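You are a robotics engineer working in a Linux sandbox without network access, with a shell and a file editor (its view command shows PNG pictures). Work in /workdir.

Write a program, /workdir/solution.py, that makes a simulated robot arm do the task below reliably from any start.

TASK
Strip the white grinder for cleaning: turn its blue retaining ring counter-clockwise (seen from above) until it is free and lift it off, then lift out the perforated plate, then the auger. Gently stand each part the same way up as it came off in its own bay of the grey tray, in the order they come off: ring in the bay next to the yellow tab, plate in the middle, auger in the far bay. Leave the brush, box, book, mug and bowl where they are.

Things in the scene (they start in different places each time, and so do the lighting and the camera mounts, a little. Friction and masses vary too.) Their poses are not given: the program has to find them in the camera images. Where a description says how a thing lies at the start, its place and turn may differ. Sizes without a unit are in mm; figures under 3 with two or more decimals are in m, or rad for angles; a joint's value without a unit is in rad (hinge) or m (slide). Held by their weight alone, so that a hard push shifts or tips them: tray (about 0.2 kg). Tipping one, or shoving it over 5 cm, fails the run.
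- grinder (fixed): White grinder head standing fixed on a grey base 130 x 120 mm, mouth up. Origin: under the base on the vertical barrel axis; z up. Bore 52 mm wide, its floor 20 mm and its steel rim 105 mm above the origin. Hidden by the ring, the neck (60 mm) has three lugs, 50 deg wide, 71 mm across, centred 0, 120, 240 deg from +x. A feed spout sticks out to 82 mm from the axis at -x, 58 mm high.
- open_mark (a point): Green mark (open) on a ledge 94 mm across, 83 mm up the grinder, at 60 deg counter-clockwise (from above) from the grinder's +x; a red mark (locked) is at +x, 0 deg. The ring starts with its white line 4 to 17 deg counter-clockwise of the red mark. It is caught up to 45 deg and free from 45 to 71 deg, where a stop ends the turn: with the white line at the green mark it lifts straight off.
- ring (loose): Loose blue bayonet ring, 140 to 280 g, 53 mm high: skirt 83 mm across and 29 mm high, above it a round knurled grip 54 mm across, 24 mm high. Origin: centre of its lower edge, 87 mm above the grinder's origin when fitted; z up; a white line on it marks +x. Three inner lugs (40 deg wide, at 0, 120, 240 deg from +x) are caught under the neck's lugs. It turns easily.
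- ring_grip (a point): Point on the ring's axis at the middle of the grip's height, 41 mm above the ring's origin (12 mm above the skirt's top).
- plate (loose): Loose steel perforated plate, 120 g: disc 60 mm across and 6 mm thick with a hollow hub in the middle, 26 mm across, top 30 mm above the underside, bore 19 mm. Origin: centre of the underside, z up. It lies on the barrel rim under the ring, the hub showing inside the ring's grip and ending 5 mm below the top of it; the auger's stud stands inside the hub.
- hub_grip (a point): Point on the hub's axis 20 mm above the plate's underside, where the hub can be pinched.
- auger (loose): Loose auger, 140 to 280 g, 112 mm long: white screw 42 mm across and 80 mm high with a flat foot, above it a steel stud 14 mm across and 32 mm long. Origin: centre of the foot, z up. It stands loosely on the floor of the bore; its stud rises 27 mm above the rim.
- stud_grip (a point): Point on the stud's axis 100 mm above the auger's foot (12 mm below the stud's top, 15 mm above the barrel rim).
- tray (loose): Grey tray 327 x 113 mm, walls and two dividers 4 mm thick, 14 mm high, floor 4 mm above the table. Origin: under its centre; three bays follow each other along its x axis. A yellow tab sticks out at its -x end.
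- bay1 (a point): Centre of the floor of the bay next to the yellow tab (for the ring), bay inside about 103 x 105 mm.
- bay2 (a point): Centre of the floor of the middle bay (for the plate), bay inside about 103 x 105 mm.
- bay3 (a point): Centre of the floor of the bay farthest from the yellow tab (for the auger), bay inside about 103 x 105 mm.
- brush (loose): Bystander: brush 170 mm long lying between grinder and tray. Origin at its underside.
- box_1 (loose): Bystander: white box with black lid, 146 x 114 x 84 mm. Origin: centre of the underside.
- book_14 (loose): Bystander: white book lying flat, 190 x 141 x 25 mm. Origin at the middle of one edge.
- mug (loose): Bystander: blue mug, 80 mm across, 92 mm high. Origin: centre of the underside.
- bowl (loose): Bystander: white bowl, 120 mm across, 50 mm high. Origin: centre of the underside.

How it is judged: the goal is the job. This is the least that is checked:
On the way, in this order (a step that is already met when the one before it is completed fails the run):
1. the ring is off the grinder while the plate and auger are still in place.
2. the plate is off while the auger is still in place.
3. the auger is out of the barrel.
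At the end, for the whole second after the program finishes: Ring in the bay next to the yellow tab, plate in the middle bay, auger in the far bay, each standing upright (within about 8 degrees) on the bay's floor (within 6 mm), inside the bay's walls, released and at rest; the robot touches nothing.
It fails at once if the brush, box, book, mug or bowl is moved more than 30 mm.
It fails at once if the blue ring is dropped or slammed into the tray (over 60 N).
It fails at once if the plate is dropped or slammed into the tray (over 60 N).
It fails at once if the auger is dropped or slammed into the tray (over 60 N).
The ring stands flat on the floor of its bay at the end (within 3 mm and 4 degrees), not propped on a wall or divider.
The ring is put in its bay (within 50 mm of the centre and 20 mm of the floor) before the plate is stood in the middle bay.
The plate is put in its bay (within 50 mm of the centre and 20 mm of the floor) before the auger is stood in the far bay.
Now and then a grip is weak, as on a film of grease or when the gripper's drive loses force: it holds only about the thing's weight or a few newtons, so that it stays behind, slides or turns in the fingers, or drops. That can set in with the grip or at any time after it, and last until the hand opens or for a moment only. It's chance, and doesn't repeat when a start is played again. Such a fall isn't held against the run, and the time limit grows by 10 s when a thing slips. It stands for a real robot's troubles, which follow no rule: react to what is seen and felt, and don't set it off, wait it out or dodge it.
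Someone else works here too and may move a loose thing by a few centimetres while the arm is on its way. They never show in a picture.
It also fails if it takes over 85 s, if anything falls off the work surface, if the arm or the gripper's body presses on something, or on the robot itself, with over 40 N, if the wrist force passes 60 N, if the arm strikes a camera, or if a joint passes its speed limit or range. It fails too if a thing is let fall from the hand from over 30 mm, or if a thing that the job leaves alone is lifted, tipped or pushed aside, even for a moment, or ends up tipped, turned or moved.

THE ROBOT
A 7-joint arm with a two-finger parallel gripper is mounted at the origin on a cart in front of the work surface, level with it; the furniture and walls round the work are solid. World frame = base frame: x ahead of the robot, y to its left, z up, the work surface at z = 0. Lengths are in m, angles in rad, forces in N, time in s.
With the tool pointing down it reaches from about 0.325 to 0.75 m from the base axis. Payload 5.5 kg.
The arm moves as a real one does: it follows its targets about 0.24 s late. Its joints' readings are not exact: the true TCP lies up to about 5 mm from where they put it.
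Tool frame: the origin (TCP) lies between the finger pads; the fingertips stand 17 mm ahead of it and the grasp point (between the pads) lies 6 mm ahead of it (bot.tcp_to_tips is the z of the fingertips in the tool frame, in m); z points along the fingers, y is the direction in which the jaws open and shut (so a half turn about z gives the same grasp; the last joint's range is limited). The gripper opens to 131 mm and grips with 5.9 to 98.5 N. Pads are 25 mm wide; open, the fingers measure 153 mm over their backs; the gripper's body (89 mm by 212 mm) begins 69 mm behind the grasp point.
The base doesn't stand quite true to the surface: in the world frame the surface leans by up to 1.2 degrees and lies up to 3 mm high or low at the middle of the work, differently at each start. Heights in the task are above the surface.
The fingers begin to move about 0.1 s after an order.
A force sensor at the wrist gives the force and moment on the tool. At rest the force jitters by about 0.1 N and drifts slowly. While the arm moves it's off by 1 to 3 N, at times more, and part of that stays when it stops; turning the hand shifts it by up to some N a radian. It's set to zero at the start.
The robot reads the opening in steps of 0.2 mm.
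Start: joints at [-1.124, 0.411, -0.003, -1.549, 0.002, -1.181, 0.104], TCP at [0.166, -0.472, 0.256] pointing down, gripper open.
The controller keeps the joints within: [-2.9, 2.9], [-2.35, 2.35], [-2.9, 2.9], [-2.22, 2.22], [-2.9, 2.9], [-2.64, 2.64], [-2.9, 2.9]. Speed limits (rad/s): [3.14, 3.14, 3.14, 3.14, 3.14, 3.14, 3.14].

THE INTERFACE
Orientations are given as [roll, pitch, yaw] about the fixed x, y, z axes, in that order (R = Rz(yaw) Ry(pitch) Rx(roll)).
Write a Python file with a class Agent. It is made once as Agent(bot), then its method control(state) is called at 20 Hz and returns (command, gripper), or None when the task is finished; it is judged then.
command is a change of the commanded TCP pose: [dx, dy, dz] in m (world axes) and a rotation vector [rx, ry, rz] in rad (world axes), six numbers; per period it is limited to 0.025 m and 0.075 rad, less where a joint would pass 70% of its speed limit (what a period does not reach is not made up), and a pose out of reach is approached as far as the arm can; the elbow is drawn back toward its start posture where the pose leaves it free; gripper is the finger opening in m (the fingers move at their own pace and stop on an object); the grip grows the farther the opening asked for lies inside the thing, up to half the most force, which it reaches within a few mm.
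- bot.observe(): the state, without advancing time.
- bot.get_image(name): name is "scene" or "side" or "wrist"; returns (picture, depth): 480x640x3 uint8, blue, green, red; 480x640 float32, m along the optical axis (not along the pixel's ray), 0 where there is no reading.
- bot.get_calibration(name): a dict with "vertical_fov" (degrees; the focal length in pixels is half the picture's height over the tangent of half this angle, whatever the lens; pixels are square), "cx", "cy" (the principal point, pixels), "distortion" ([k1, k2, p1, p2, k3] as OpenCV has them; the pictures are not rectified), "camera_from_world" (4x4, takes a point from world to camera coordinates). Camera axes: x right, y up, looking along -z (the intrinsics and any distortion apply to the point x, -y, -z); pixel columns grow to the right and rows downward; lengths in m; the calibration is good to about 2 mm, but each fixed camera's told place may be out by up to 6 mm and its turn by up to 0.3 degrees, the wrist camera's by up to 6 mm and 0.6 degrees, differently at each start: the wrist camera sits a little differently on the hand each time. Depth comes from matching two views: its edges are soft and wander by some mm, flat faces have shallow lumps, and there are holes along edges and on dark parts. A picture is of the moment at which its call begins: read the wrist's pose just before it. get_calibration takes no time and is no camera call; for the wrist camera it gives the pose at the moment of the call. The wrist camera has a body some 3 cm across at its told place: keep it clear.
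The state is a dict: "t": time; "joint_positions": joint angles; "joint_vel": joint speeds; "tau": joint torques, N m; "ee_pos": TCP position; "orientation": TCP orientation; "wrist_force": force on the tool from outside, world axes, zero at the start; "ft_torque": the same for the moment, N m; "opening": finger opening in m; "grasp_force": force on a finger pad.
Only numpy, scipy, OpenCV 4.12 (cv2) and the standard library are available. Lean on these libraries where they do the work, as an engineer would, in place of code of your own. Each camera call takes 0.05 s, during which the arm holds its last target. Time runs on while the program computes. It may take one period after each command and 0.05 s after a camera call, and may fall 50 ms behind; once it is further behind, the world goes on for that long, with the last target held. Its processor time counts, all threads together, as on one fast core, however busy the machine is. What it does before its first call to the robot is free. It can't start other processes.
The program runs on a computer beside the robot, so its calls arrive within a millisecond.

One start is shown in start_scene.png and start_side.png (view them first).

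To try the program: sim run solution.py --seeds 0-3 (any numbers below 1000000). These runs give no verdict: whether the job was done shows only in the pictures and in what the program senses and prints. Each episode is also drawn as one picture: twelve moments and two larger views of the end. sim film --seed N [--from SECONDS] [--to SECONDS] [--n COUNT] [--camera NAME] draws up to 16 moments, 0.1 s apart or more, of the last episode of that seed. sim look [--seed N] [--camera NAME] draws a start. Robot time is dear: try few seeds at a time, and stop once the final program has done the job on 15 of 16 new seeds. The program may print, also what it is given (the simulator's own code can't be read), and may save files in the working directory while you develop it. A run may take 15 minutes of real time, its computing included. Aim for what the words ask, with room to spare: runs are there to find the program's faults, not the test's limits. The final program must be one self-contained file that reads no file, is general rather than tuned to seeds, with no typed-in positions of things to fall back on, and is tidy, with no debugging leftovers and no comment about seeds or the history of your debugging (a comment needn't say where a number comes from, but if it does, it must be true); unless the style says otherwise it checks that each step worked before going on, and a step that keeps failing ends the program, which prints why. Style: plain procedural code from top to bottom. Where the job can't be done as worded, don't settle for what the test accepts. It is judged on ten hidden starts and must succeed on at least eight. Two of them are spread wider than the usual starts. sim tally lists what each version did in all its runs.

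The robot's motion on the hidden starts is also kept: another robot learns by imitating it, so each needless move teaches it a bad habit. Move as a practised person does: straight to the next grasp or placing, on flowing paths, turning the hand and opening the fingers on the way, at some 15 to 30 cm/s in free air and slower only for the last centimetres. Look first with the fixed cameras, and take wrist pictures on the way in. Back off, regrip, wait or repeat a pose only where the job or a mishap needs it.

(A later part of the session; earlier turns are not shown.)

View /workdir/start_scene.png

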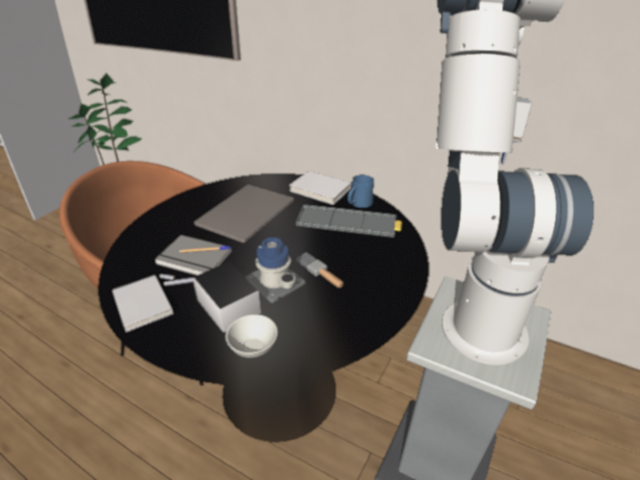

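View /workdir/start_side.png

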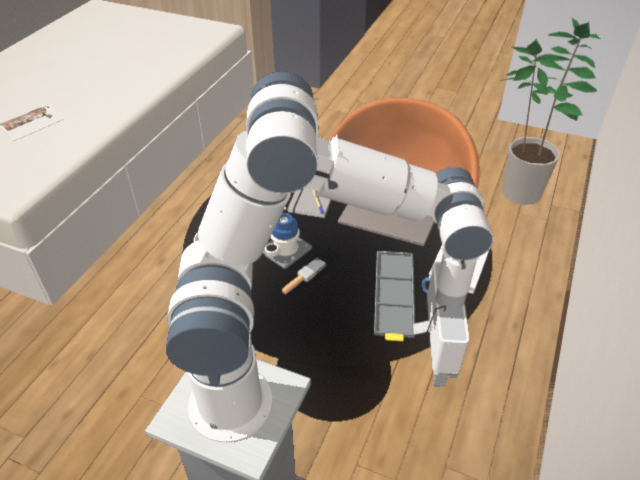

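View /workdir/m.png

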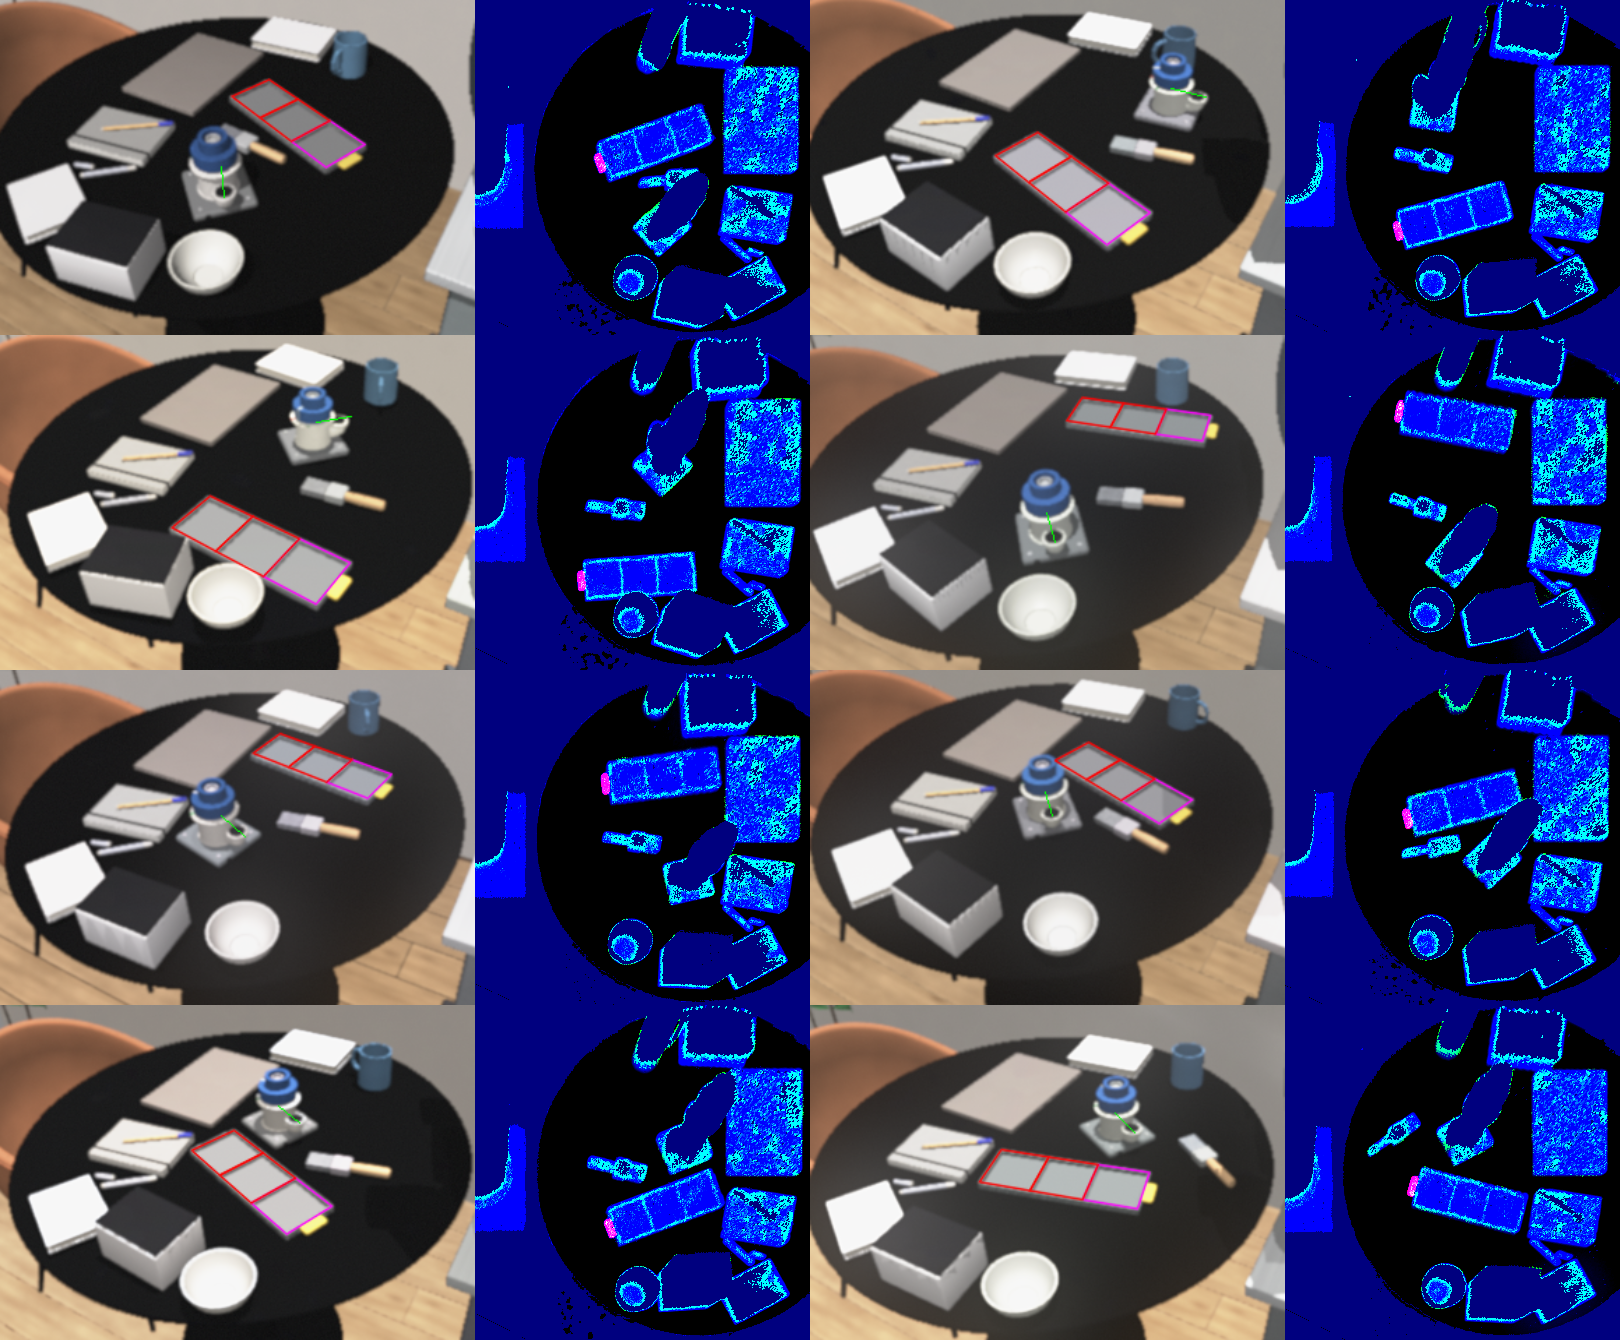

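```bash
cd /workdir; cat > t2.py <<'E'
from t1 import *
rows=[]
for f in ('e_6177','e_6268'):
    log,pics=pickle.load(open(f'data/{f}.pkl','rb')); r=mk()
    v=pic(r,*pics[0]); level_table(r,v); g=find_grinder([v])
    r.mount_error=measure_mount_error(pic(r,*pics[1]))
    w=pic(r,*pics[16]); top=find_top(w,RING,np.r_[g.xy,.14],.02)
    x,y=grid(.06,.06,.00025); row=[]
    for dz,rad in ((0,.027),(-.024,.0415),(-.057,.047)):
        c,p=sample(w,top[0]+x,top[1]-y,top[2]+dz); c=c.copy()
        cv2.circle(c,(240,240),int(rad/.00025),(0,0,255),1); cv2.circle(c,(240,240),2,(0,0,255),-1)
        for a in range(0,360,10): cv2.line(c,(int(240+200*np.cos(np.radians(a))),int(240-200*np.sin(np.radians(a)))),(int(240+215*np.cos(np.radians(a))),int(240-215*np.sin(np.radians(a)))),(0,255,255),1)
        row.append(c)
    rows.append(np.hstack(row))
cv2.imwrite('m.png',np.vstack(rows))
E
python3 t2.py
```

View /workdir/m.png

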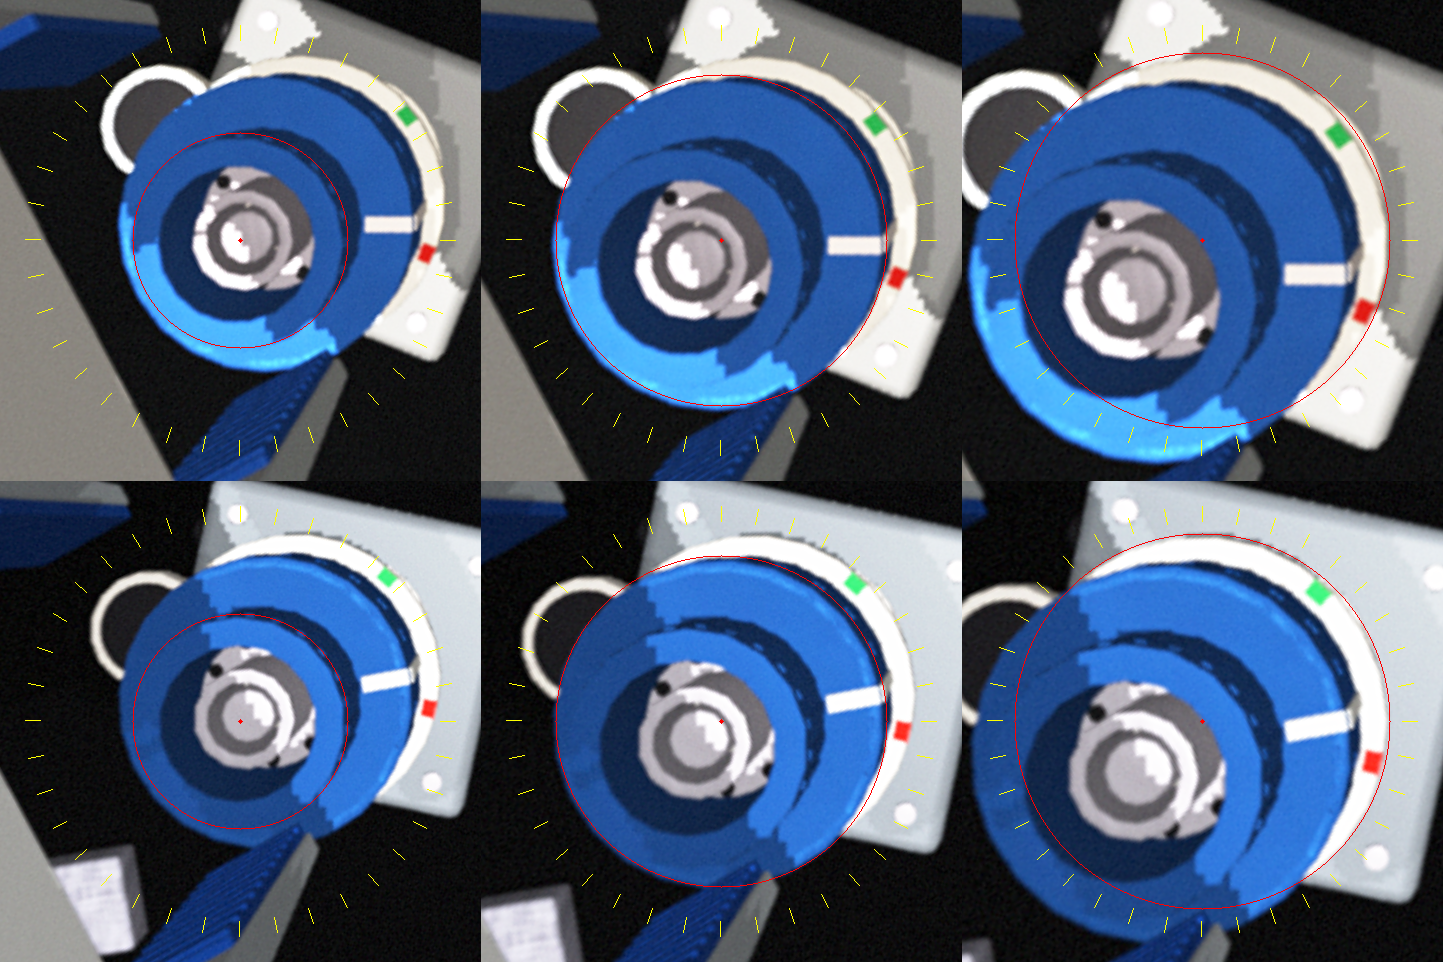

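```bash
cd /workdir; python3 - <<'E'
s=open('a_head.py').read()
s=s.replace("from types import","from functools import cache\nfrom types import").replace("bore=0.038","bore=0.040")
s+='''# Motion.
PERIOD = 0.05
ARM_DELAY, ARM_SMOOTHING = 0.13, 0.125
TRAVEL_SPEED, LIFT_SPEED, CLOSE_SPEED, TOUCH_SPEED = 0.25, 0.20, 0.08, 0.04
METRES_PER_RADIAN = 0.22
INNER_REACH = 0.335
WRIST_RANGE = 2.7
LOOK_INTERVAL = 0.3

# Gripping.
SQUEEZE, CLEARANCE, TIP_GAP = 0.008, 0.030, 0.004
TOUCH_FORCE, JAM_FORCE, STOP_TORQUE = 4.0, 20.0, 1.5
TRAY_MATCH = 0.25
TRIES = 4

'''
open('a_head.py','w').write(s)
s=open('b_see.py').read()
s=s.replace("cell, half = part.width / 54 if part is RING else 0.0005,","cell, half = 0.0005,").replace("def tray_template","@cache\ndef tray_template")
s=s.replace("    return Record(xy=xy, yaw=wrap(yaw), plane=plane, score=score)","    return Record(xy=xy, yaw=wrap(yaw), plane=plane, score=score) if score > TRAY_MATCH else None")
s+='''
def bay_centre(tray, part):
    xy = tray.xy + (part.bay - 1) * BAY_PITCH * heading(tray.yaw)
    return np.r_[xy, tray.plane @ np.r_[xy, 1] + TRAY_FLOOR]


def find_top_in_hand(view, part):
    """How far along the fingers the held part's top lies, or None if nothing shows there."""
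    x, y, z = np.moveaxis(in_tool_frame(view, view.points[240::2, 200:440:2]), -1, 0)
    between = ((abs(y) < 0.3 * part.width) & (abs(x) < part.width / 2) & (z > -0.015) & (z < TIPS + 0.004))
    return np.percentile(z[between], 25) if between.sum() > 20 else None

'''
open('b_see.py','w').write(s)
E
cat > c_move.py <<'E'

# ---------------------------------------------------------------- moving
# The planned path is a sum of smooth strokes, so that moves blend and can be corrected in flight.

def planned(robot, time=np.inf):
    """The planned pose at a time; by default, where the plan ends."""
    pose = robot.origin.copy()
    for start, cruise, ramp, change in robot.strokes:
        spans = np.clip(min(time - start, cruise + ramp) - np.array([0, cruise]), 0, None)
        covered = np.where(spans > ramp, spans - ramp / 2,
                           spans / 2 - ramp / (2 * np.pi) * np.sin(np.pi * spans / ramp))
        pose += change * (covered[0] - covered[1]) / cruise
    return pose


def remaining(robot):
    """What is left of the plan."""
    return planned(robot) - planned(robot, robot.time)


def move(robot, speed, xy=None, z=None, yaw=None, pitch=None, at=None):
    """Add a stroke to the given coordinates, now or at a later time; return when it ends."""
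    end = planned(robot)
    goal = end.copy()
    for index, value in ((slice(0, 2), xy), (2, z), (4, pitch), (5, yaw)):
        if value is not None:
            goal[index] = value
    change = goal - end
    length = max(np.linalg.norm(change[:3]), np.linalg.norm(change[3:]) * METRES_PER_RADIAN)
    ramp = np.clip(np.sqrt(length / 0.7), 0.15, 0.35)
    cruise = max(length / speed, ramp)
    start = robot.bot.observe()["t"] if at is None else at
    robot.strokes.append((start, cruise, ramp, change))
    return start + cruise + ramp


def halt(robot, where_it_is=False):
    """Drop the rest of the plan, and if asked also the lead that the target has on the arm."""
    robot.origin = planned(robot, robot.time)
    if where_it_is:
        robot.origin[:3] = robot.pose[:3]
    robot.strokes = []


def step(robot, touching=False):
    """Send one period of the plan and read the new state.

    In free air the steady difference between the summed commands and the readings is tracked
    and taken out. The gain starts high, since the controller's first target is not reported.
    """
    before = robot.bot.observe()["t"]
    target = planned(robot, before + PERIOD)
    target[:2] *= max(1, INNER_REACH / np.hypot(*target[:2]))
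    change = target - robot.offset - robot.sent
    change[:3] *= 0.0245 / max(0.0245, np.linalg.norm(change[:3]))
    change[3:] *= 0.073 / max(0.073, np.linalg.norm(change[3:]))
    turn = Rotation.from_matrix(tool_axes(robot.sent + change) @ tool_axes(robot.sent).T).as_rotvec()
    robot.sent = robot.sent + change
    robot.history = robot.history[-9:] + [(before, robot.sent)]
    yield np.r_[robot.level.T @ change[:3], robot.level.T @ turn], robot.grip

    state = robot.bot.observe()
    for time in np.arange(robot.time + 0.005, state["t"], 0.01) - ARM_DELAY:
        due = [sent for when, sent in robot.history if when <= time] or [robot.history[0][1]]
        robot.expected += (due[-1] - robot.expected) * (1 - np.exp(-0.01 / ARM_SMOOTHING))
    yaw = robot.pose[5]
    robot.time, robot.pose, robot.opening = state["t"], read_pose(robot, state), state["opening"]
    robot.pose[5] = yaw + wrap(robot.pose[5] - yaw)
    robot.force, robot.torque = robot.level @ state["wrist_force"], robot.level @ state["ft_torque"]
    robot.squeeze = state["grasp_force"]
    if not touching:
        robot.free_steps += 1
        robot.offset += (robot.pose - robot.expected - robot.offset) / min(robot.free_steps, 60)


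def comply(robot, free_force, axes=(1, 1, 1)):
    """One period in contact, giving way to the force that exceeds a dead band."""
    push = (robot.force - free_force) * axes
    push -= np.clip(push, -2, 2)
    robot.origin[:3] += np.clip(2e-5 * push, -0.0005, 0.0005)
    yield from step(robot, touching=True)


def wrist_yaw(yaw, xy, spare=0.0):
    """The nearest yaw that the last joint allows at xy, with an angle to spare counter-clockwise."""
    bearing = np.arctan2(xy[1], xy[0])
    return np.clip(bearing + wrap(yaw - bearing), bearing - WRIST_RANGE, bearing + WRIST_RANGE - spare)


def yaw_for_tray(robot, tray):
    """The nearer of the two yaws that keep the long gripper body in line with the tray."""
    bearing = np.arctan2(tray.xy[1], tray.xy[0])
    yaws = bearing + wrap(tray.yaw + np.array([1, -1]) * np.pi / 2 - bearing)
    return yaws[np.argmin(abs(yaws - planned(robot)[5]) + 10 * (abs(yaws - bearing) > WRIST_RANGE - 0.3))]

E
cat > d_task.py <<'E'

# ---------------------------------------------------------------- the steps of the job

class GiveUp(Exception):
    """A step has failed for good; the message says why."""


def grasp_height(part, top):
    return top[2] - part.stub + TIP_GAP + TIPS


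def is_seated(world, part, top):
    """Whether a part with its top there is still in or on the grinder."""
    return np.linalg.norm(top[:2] - world.grinder.xy) < 0.02


def holding(robot, part):
    return robot.opening > part.width - SQUEEZE / 2


def yaw_for_ring(world, line):
    """A yaw with the white line in the wrist camera's view, ending the turn near the tray's yaw."""
    turn = wrap(world.mark - line)
    wanted = wrap(world.tray.yaw + np.pi / 2 - turn - line)
    return wrist_yaw(line + np.clip(wanted, -0.45, 0.45), world.grinder.xy, max(turn, 0) + 0.1)


def look_at_ring(robot, world, view):
    """Update the bearings of the white line and the open mark from a wrist picture."""
    line, mark = find_ring_angles(view, world.grinder)
    if mark is not None:
        world.mark, world.mark_seen = mark, True
    world.line = line


def reach_for(robot, world, part, top, yaw):
    """Fly to a part and lower the open fingers round it. Returns its top as seen, or None."""
    hover = top[2] + TIPS + 0.022
    on_ring = part is RING and is_seated(world, part, top)
    if planned(robot)[2] < hover:
        move(robot, LIFT_SPEED, z=hover)
    while remaining(robot)[2] > 0.075:
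        yield from step(robot)
    robot.grip = part.width + CLEARANCE
    arrival = move(robot, TRAVEL_SPEED, xy=top[:2], yaw=yaw)
    drop = planned(robot)[2] - hover
    if drop > 0:
        move(robot, LIFT_SPEED, z=hover, at=max(robot.time, arrival - 0.15 - drop / LIFT_SPEED - 0.1))

    seen, lowered, next_look = False, None, arrival - (0.7 if on_ring else 0.1)
    while True:
        if robot.time >= next_look and (robot.pose[2] - TIPS > top[2] - 0.002 or not seen):
            view = take_picture(robot, "wrist")
            next_look = robot.time + LOOK_INTERVAL
            found = find_top(view, part, top, 0.012 if seen else 0.025)
            if found is not None:
                if on_ring:
                    world.grinder.xy, world.grinder.z = found[:2], found[2] - RING.seat - RING.height
                    look_at_ring(robot, world, view)
                    if world.line is not None and abs(yaw_for_ring(world, world.line) - yaw) > 0.25:
                        yaw = yaw_for_ring(world, world.line)
                move(robot, TRAVEL_SPEED, xy=found[:2], z=planned(robot)[2] + found[2] - top[2], yaw=yaw)
                seen, top = True, found
        if not seen and robot.time > arrival + 1.0:
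            return None
        left = remaining(robot)
        if lowered is None and (seen or not on_ring) and np.hypot(*left[:2]) < 0.006 and abs(left[2]) < 0.015:
            lowered = move(robot, CLOSE_SPEED, z=grasp_height(part, top))
        error = robot.pose - planned(robot)
        there = np.hypot(*error[:2]) < 0.002 and abs(error[2]) < 0.005 and abs(error[5]) < 0.05
        if lowered and seen and (there or robot.time > lowered + 0.8):
            return top
        free_force = robot.force
        yield from step(robot)
        if robot.force[2] > JAM_FORCE:
            halt(robot, where_it_is=True)
            return None


def close_on(robot, part):
    """Close the fingers, letting the hand centre itself. Returns whether the part is between them."""
    robot.grip, robot.free_force = part.width - SQUEEZE, robot.force
    deadline, last = robot.time + 1.0, np.inf
    while robot.time < deadline:
        yield from comply(robot, robot.free_force)
        if robot.opening < part.width + 0.003 and abs(robot.opening - last) < 0.0003:
            break
        last = robot.opening
    return holding(robot, part) and robot.opening < part.width + 0.004


def open_from(robot, part):
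    """Open the fingers until they are clear of the part."""
    robot.grip = part.width + CLEARANCE
    deadline = robot.time + 1.0
    while robot.opening < part.width + 0.003 and robot.time < deadline:
        yield from step(robot, touching=True)


def unlock_ring(robot, world):
    """Turn the gripped ring until its line is at the open mark. Returns whether it is seen there."""
    if world.line is None:
        look_at_ring(robot, world, take_picture(robot, "wrist"))
    if world.line is None or not world.mark_seen:
        return False
    goal = planned(robot)[5] + wrap(world.mark - world.line)
    free_torque = robot.torque[2]
    deadline = move(robot, 0.8 * TRAVEL_SPEED, yaw=goal) + 0.6
    while abs(goal - robot.pose[5]) > 0.06 and robot.time < deadline:
        yield from comply(robot, robot.free_force)
        if abs(robot.torque[2] - free_torque) > STOP_TORQUE:
            halt(robot)
            robot.origin[5] = goal = robot.pose[5]
    view = take_picture(robot, "wrist")
    look_at_ring(robot, world, view)
    return world.line is not None and abs(wrap(world.mark - world.line)) < np.radians(8)


def lift(robot, part, top, clear):
    """Raise the gripped part until its underside passes a height. Returns whether it came along."""
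    hang = robot.pose[2] - top[2] + part.height
    move(robot, LIFT_SPEED, z=clear + hang + 0.025)
    while remaining(robot)[2] > 0.018:
        yield from comply(robot, robot.free_force, axes=(1, 1, 0))
        if not holding(robot, part) or robot.free_force[2] - robot.force[2] > JAM_FORCE:
            halt(robot, where_it_is=holding(robot, part))
            return False
    return True


def carry_to_bay(robot, world, part, hang):
    """Carry the part to its bay and lower it until it stands. Returns whether it does."""
    bay = bay_centre(world.tray, part)
    arrival = move(robot, TRAVEL_SPEED, xy=bay[:2], yaw=yaw_for_tray(robot, world.tray))
    height = planned(robot)[2] - hang - bay[2]
    next_look, seen, landing = arrival - 0.6, False, None
    while True:
        above = robot.pose[2] - hang - bay[2]
        if robot.time >= next_look and above > 0.022:
            view = take_picture(robot, "wrist")
            next_look = robot.time + LOOK_INTERVAL
            tray, top = find_tray(view, world.tray), find_top_in_hand(view, part)
            if top is not None:
                hang = top + part.height
            if tray is not None:
                seen, world.tray, bay = True, tray, bay_centre(tray, part)
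            if landing and np.linalg.norm(bay[:2] - planned(robot)[:2]) > 0.006:
                halt(robot)
                height, landing = 0.03, None
            move(robot, TRAVEL_SPEED, xy=bay[:2], z=bay[2] + hang + height, yaw=yaw_for_tray(robot, world.tray))
        if not seen and robot.time > arrival + 1.0:
            raise GiveUp("the tray does not show in the wrist camera")

        left = remaining(robot)
        away = np.linalg.norm(planned(robot, robot.time)[:2] - world.grinder.xy) > part.radius + 0.085
        if seen and height > 0.03 and np.hypot(*left[:2]) < (0.05 if away else 0.008):
            height = 0.025
            move(robot, LIFT_SPEED, z=bay[2] + hang + height)
        elif seen and not landing and np.hypot(*left[:2]) < 0.003 and left[2] > -0.015:
            height = -0.003
            landing = move(robot, TOUCH_SPEED, z=bay[2] + hang + height)

        if above > 0.012:
            robot.free_force = robot.force
        yield from step(robot, touching=above < 0.012)
        if not holding(robot, part):
            halt(robot)
            return False
        if above < 0.012 and robot.force[2] - robot.free_force[2] > TOUCH_FORCE or (
                landing and robot.time > landing + 0.8):
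            halt(robot, where_it_is=True)
            return True


def withdraw(robot, world, part, last):
    """Rise off the released part. Returns whether it is seen standing flat in its bay."""
    bay = bay_centre(world.tray, part)
    top = bay + [0, 0, part.height]
    move(robot, LIFT_SPEED, z=top[2] + TIPS + 0.03 if last else world.grinder.z + 0.174)
    for _ in range(3):
        yield from step(robot)
    view = take_picture(robot, "wrist")
    found = find_top(view, part, top, 0.02)
    return found is not None


def strip_grinder(bot):
    state = bot.observe()
    robot = Record(bot=bot, level=np.eye(3), table_height=0.0, mount_error=np.zeros(3), rays={},
                   grip=state["opening"], opening=state["opening"], strokes=[], offset=np.zeros(6),
                   free_steps=0, force=np.zeros(3), torque=np.zeros(3))
    scene = take_picture(robot, "scene")
    level_table(robot, scene)
    side = take_picture(robot, "side")
    grinder = find_grinder([scene, side])
    tray = find_tray(scene, None) or find_tray(side, None)
    if grinder is None or tray is None:
        raise GiveUp("the fixed cameras do not show both the grinder and the tray")
    world = Record(grinder=grinder, tray=tray, mark=grinder.yaw + OPEN_ANGLE, mark_seen=False, line=None)
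    robot.mount_error = measure_mount_error(take_picture(robot, "wrist"))

    state = bot.observe()
    robot.time, robot.pose = state["t"], read_pose(robot, state)
    robot.origin, robot.sent, robot.expected = (robot.pose.copy() for _ in range(3))
    robot.history = [(robot.time, robot.sent)]
    robot.strokes.append((robot.time, 0.5, 0.35, -robot.pose * [0, 0, 0, 1, 1, 0]))

    for part in (RING, PLATE, AUGER):
        top = np.r_[grinder.xy, grinder.z + part.seat + part.height]
        yaw = yaw_for_ring(world, grinder.yaw + 0.25) if part is RING else wrist_yaw(planned(robot)[5], top)
        top = yield from reach_for(robot, world, part, top, yaw)
        if top is None:
            raise GiveUp("reach")
        if not (yield from close_on(robot, part)):
            raise GiveUp("close")
        if part is RING and not (yield from unlock_ring(robot, world)):
            raise GiveUp("unlock")
        hang = robot.pose[2] - top[2] + part.height
        if not (yield from lift(robot, part, top, grinder.z + part.clear)):
            raise GiveUp("lift")
        if not (yield from carry_to_bay(robot, world, part, hang)):
            raise GiveUp("carry")
        yield from open_from(robot, part)
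        print(part.name, (yield from withdraw(robot, world, part, part is AUGER)))
    while abs(robot.pose[2] - planned(robot)[2]) > 0.01:
        yield from step(robot)


class Agent:
    def __init__(self, bot):
        self.job = strip_grinder(bot)

    def control(self, state):
        try:
            return next(self.job, None)
        except GiveUp as reason:
            print("Stopped:", reason)
            return None
E
cat > z_dbg.py <<'E'

# ---- development logging only
import pickle as _pk, sys as _sys, time as _time, traceback as _tb
_L=dict(steps=[],pics=[],ev=[]); _R=[]
def _stack():
    f=_sys._getframe(2); n=[]
    while f: n.append(f.f_code.co_name); f=f.f_back
    return [k for k in n if k in _NAMES]
_NAMES={k for k,v in globals().items() if callable(v) and not k.startswith('_')}-{'step','comply','strip_grinder'}
_tp=take_picture
def take_picture(robot,name):
    _R[:]=[robot]
    b=robot.bot
    class P:
        def observe(s): s.st=b.observe(); return s.st
        def get_calibration(s,n): s.c=b.get_calibration(n); return s.c
        def get_image(s,n): s.i=b.get_image(n); return s.i
    p=P(); robot.bot=p; v=_tp(robot,name); robot.bot=b
    _L['pics'].append((name,p.st,p.c)+tuple(p.i)); return v
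_st=step
def step(robot,touching=False):
    who=_stack()
    yield from _st(robot,touching)
    _L['steps'].append(dict(t=robot.time,who=who,pose=robot.pose.copy(),plan=planned(robot,robot.time),off=robot.offset.copy(),F=robot.force,T=robot.torque,op=robot.opening,grip=robot.grip,sq=robot.bot.observe()['grasp_force'],q=robot.bot.observe()['joint_positions']))
def _wrapf(n):
    f=globals()[n]
    def g(*a,**k):
        import copy
        o=f(*a,**k); _L['ev'].append((_L['pics'][-1][1]['t'],len(_L['pics'])-1,n,copy.deepcopy(o))); return o
    globals()[n]=g
for _n in [n for n in list(globals()) if n.startswith('find_') or n.startswith('measure_')]: _wrapf(_n)
_A=Agent
class Agent(_A):
    def control(s,st):
        try: o=_A.control(s,st)
        except Exception: print(_tb.format_exc()); o=None
        if o is None:
            r=_R[0]; _L['r']=(r.level,r.table_height,r.mount_error)
            g=[e for e in _L['ev'] if e[2]=='find_grinder'][0][3]
            name='r_%d_%d'%(round(g.xy[0]*1000),round(g.xy[1]*1000)); print('log',name,'t',round(st['t'],2))
            _pk.dump(_L,open('/workdir/data/%s.pkl'%name,'wb'))
        return o
E
cat > build.sh <<'E'
cat a_head.py b_see.py c_move.py d_task.py > solution.py; cat solution.py z_dbg.py > dbg.py
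E
cat > show.py <<'E'
import pickle,sys,numpy as np
np.set_printoptions(precision=4,suppress=True,linewidth=200)
L=pickle.load(open(f'data/{sys.argv[1]}.pkl','rb'))
a,b=(float(sys.argv[2]),float(sys.argv[3])) if len(sys.argv)>3 else (0,99)
k=int(sys.argv[4]) if len(sys.argv)>4 else 1
f=lambda v,n=1:' '.join(f'{x:6.{n}f}' for x in v)
rows=[(s['t'],f"{s['who'][0][:7] if s['who'] else '':7} p{f(s['pose'][:3]*1000)} {np.degrees(s['pose'][5]):5.1f} e{f((s['plan']-s['pose'])[:3]*1000)} F{f(s['F'])} Tz{s['T'][2]:5.2f} o{s['op']*1000:5.1f} sq{s['sq']:3.0f}") for s in L['steps'][::k]] if k else []
for t,i,n,o in L['ev']:
    if n=='find_tray' and o: o=(o.xy,round(float(np.degrees(o.yaw)),1),round(float(o.score),2),round(float(np.r_[o.xy,1]@o.plane),4))
    if n=='find_ring_angles': o=[x if x is None else round(float(np.degrees(x)),1) for x in o]
    rows.append((t+.001,f'   #{i} {n} {o}'))
for t,r in sorted(rows,key=lambda r:r[0]):
    if a<=t<=b: print(f'{t:5.2f}',r)
print(L['steps'][-1]['off'])
E
sh build.sh; sim run dbg.py --seeds 5
```

```text
seed 5: stopped at 21.47 s: the program stopped with an error, or used up its computing time (21.47 s, 0.17 s of it while the program computed)
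  peaks (forces smoothed over 0.04 s; joint_speed as a share of its limit): {'wrist_N': 51.59, 'joint_speed': 0.27}
  printed:
    Traceback (most recent call last):
      File "/workdir/dbg.py", line 695, in control
        _pk.dump(_L,open('/workdir/data/%s.pkl'%name,'wb'))
        ~~~~~~~~^^^^^^^^^^^^^^^^^^^^^^^^^^^^^^^^^^^^^^^^^^^
    OSError: [Errno 27] File too large
    ring True
    plate True
    auger True
    log r_621_-77 t 21.48
seed 5 drawn, picture: /workdir/pics/film_11_5.png
1 run
```

View /workdir/pics/film_11_5.png

```bash
cd /workdir; ls -la data | tail -12; df -h . | tail -1
```

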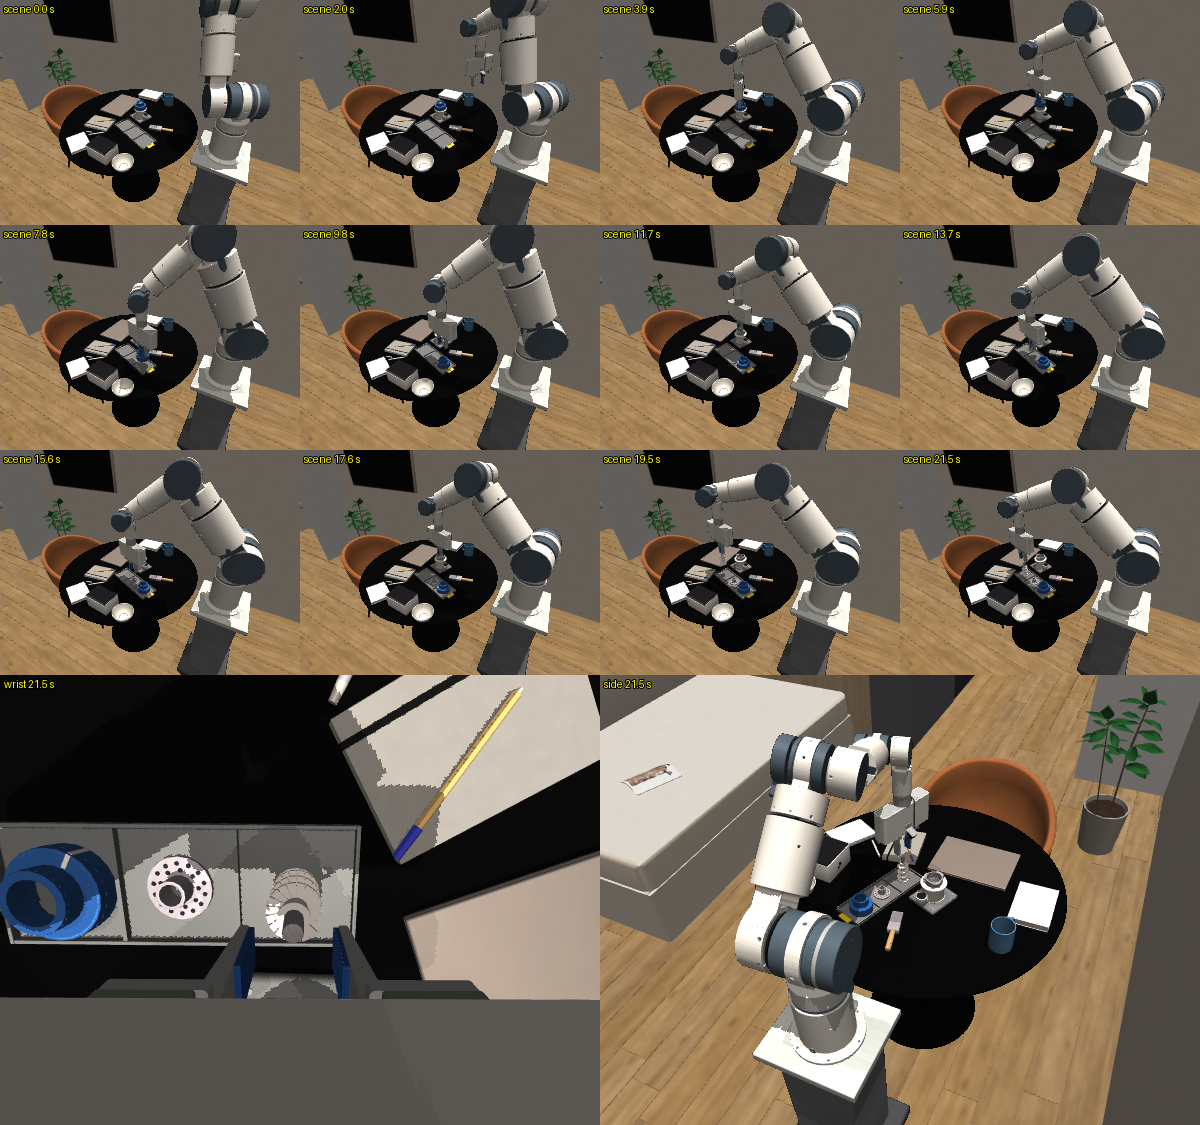

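```text
drwxr-xr-x 4 agent agent     4096 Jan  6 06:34 ..
-rw-r--r-- 1 agent agent 62498020 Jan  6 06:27 e_6177.pkl
-rw-r--r-- 1 agent agent 62498020 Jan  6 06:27 e_6268.pkl
-rw-r--r-- 1 agent agent 67108864 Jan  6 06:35 r_621_-77.pkl
-rw-r--r-- 1 agent agent  6453187 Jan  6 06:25 s0.pkl
-rw-r--r-- 1 agent agent  6453187 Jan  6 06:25 s1.pkl
-rw-r--r-- 1 agent agent  6453187 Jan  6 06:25 s2.pkl
-rw-r--r-- 1 agent agent  6453187 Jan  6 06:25 s3.pkl
-rw-r--r-- 1 agent agent  6453187 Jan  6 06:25 s4.pkl
-rw-r--r-- 1 agent agent  6453187 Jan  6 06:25 s5.pkl
-rw-r--r-- 1 agent agent  6453187 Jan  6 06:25 s6.pkl
-rw-r--r-- 1 agent agent  6453187 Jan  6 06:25 s7.pkl
/dev/vda        252G  2.0G   80G   3% /
```

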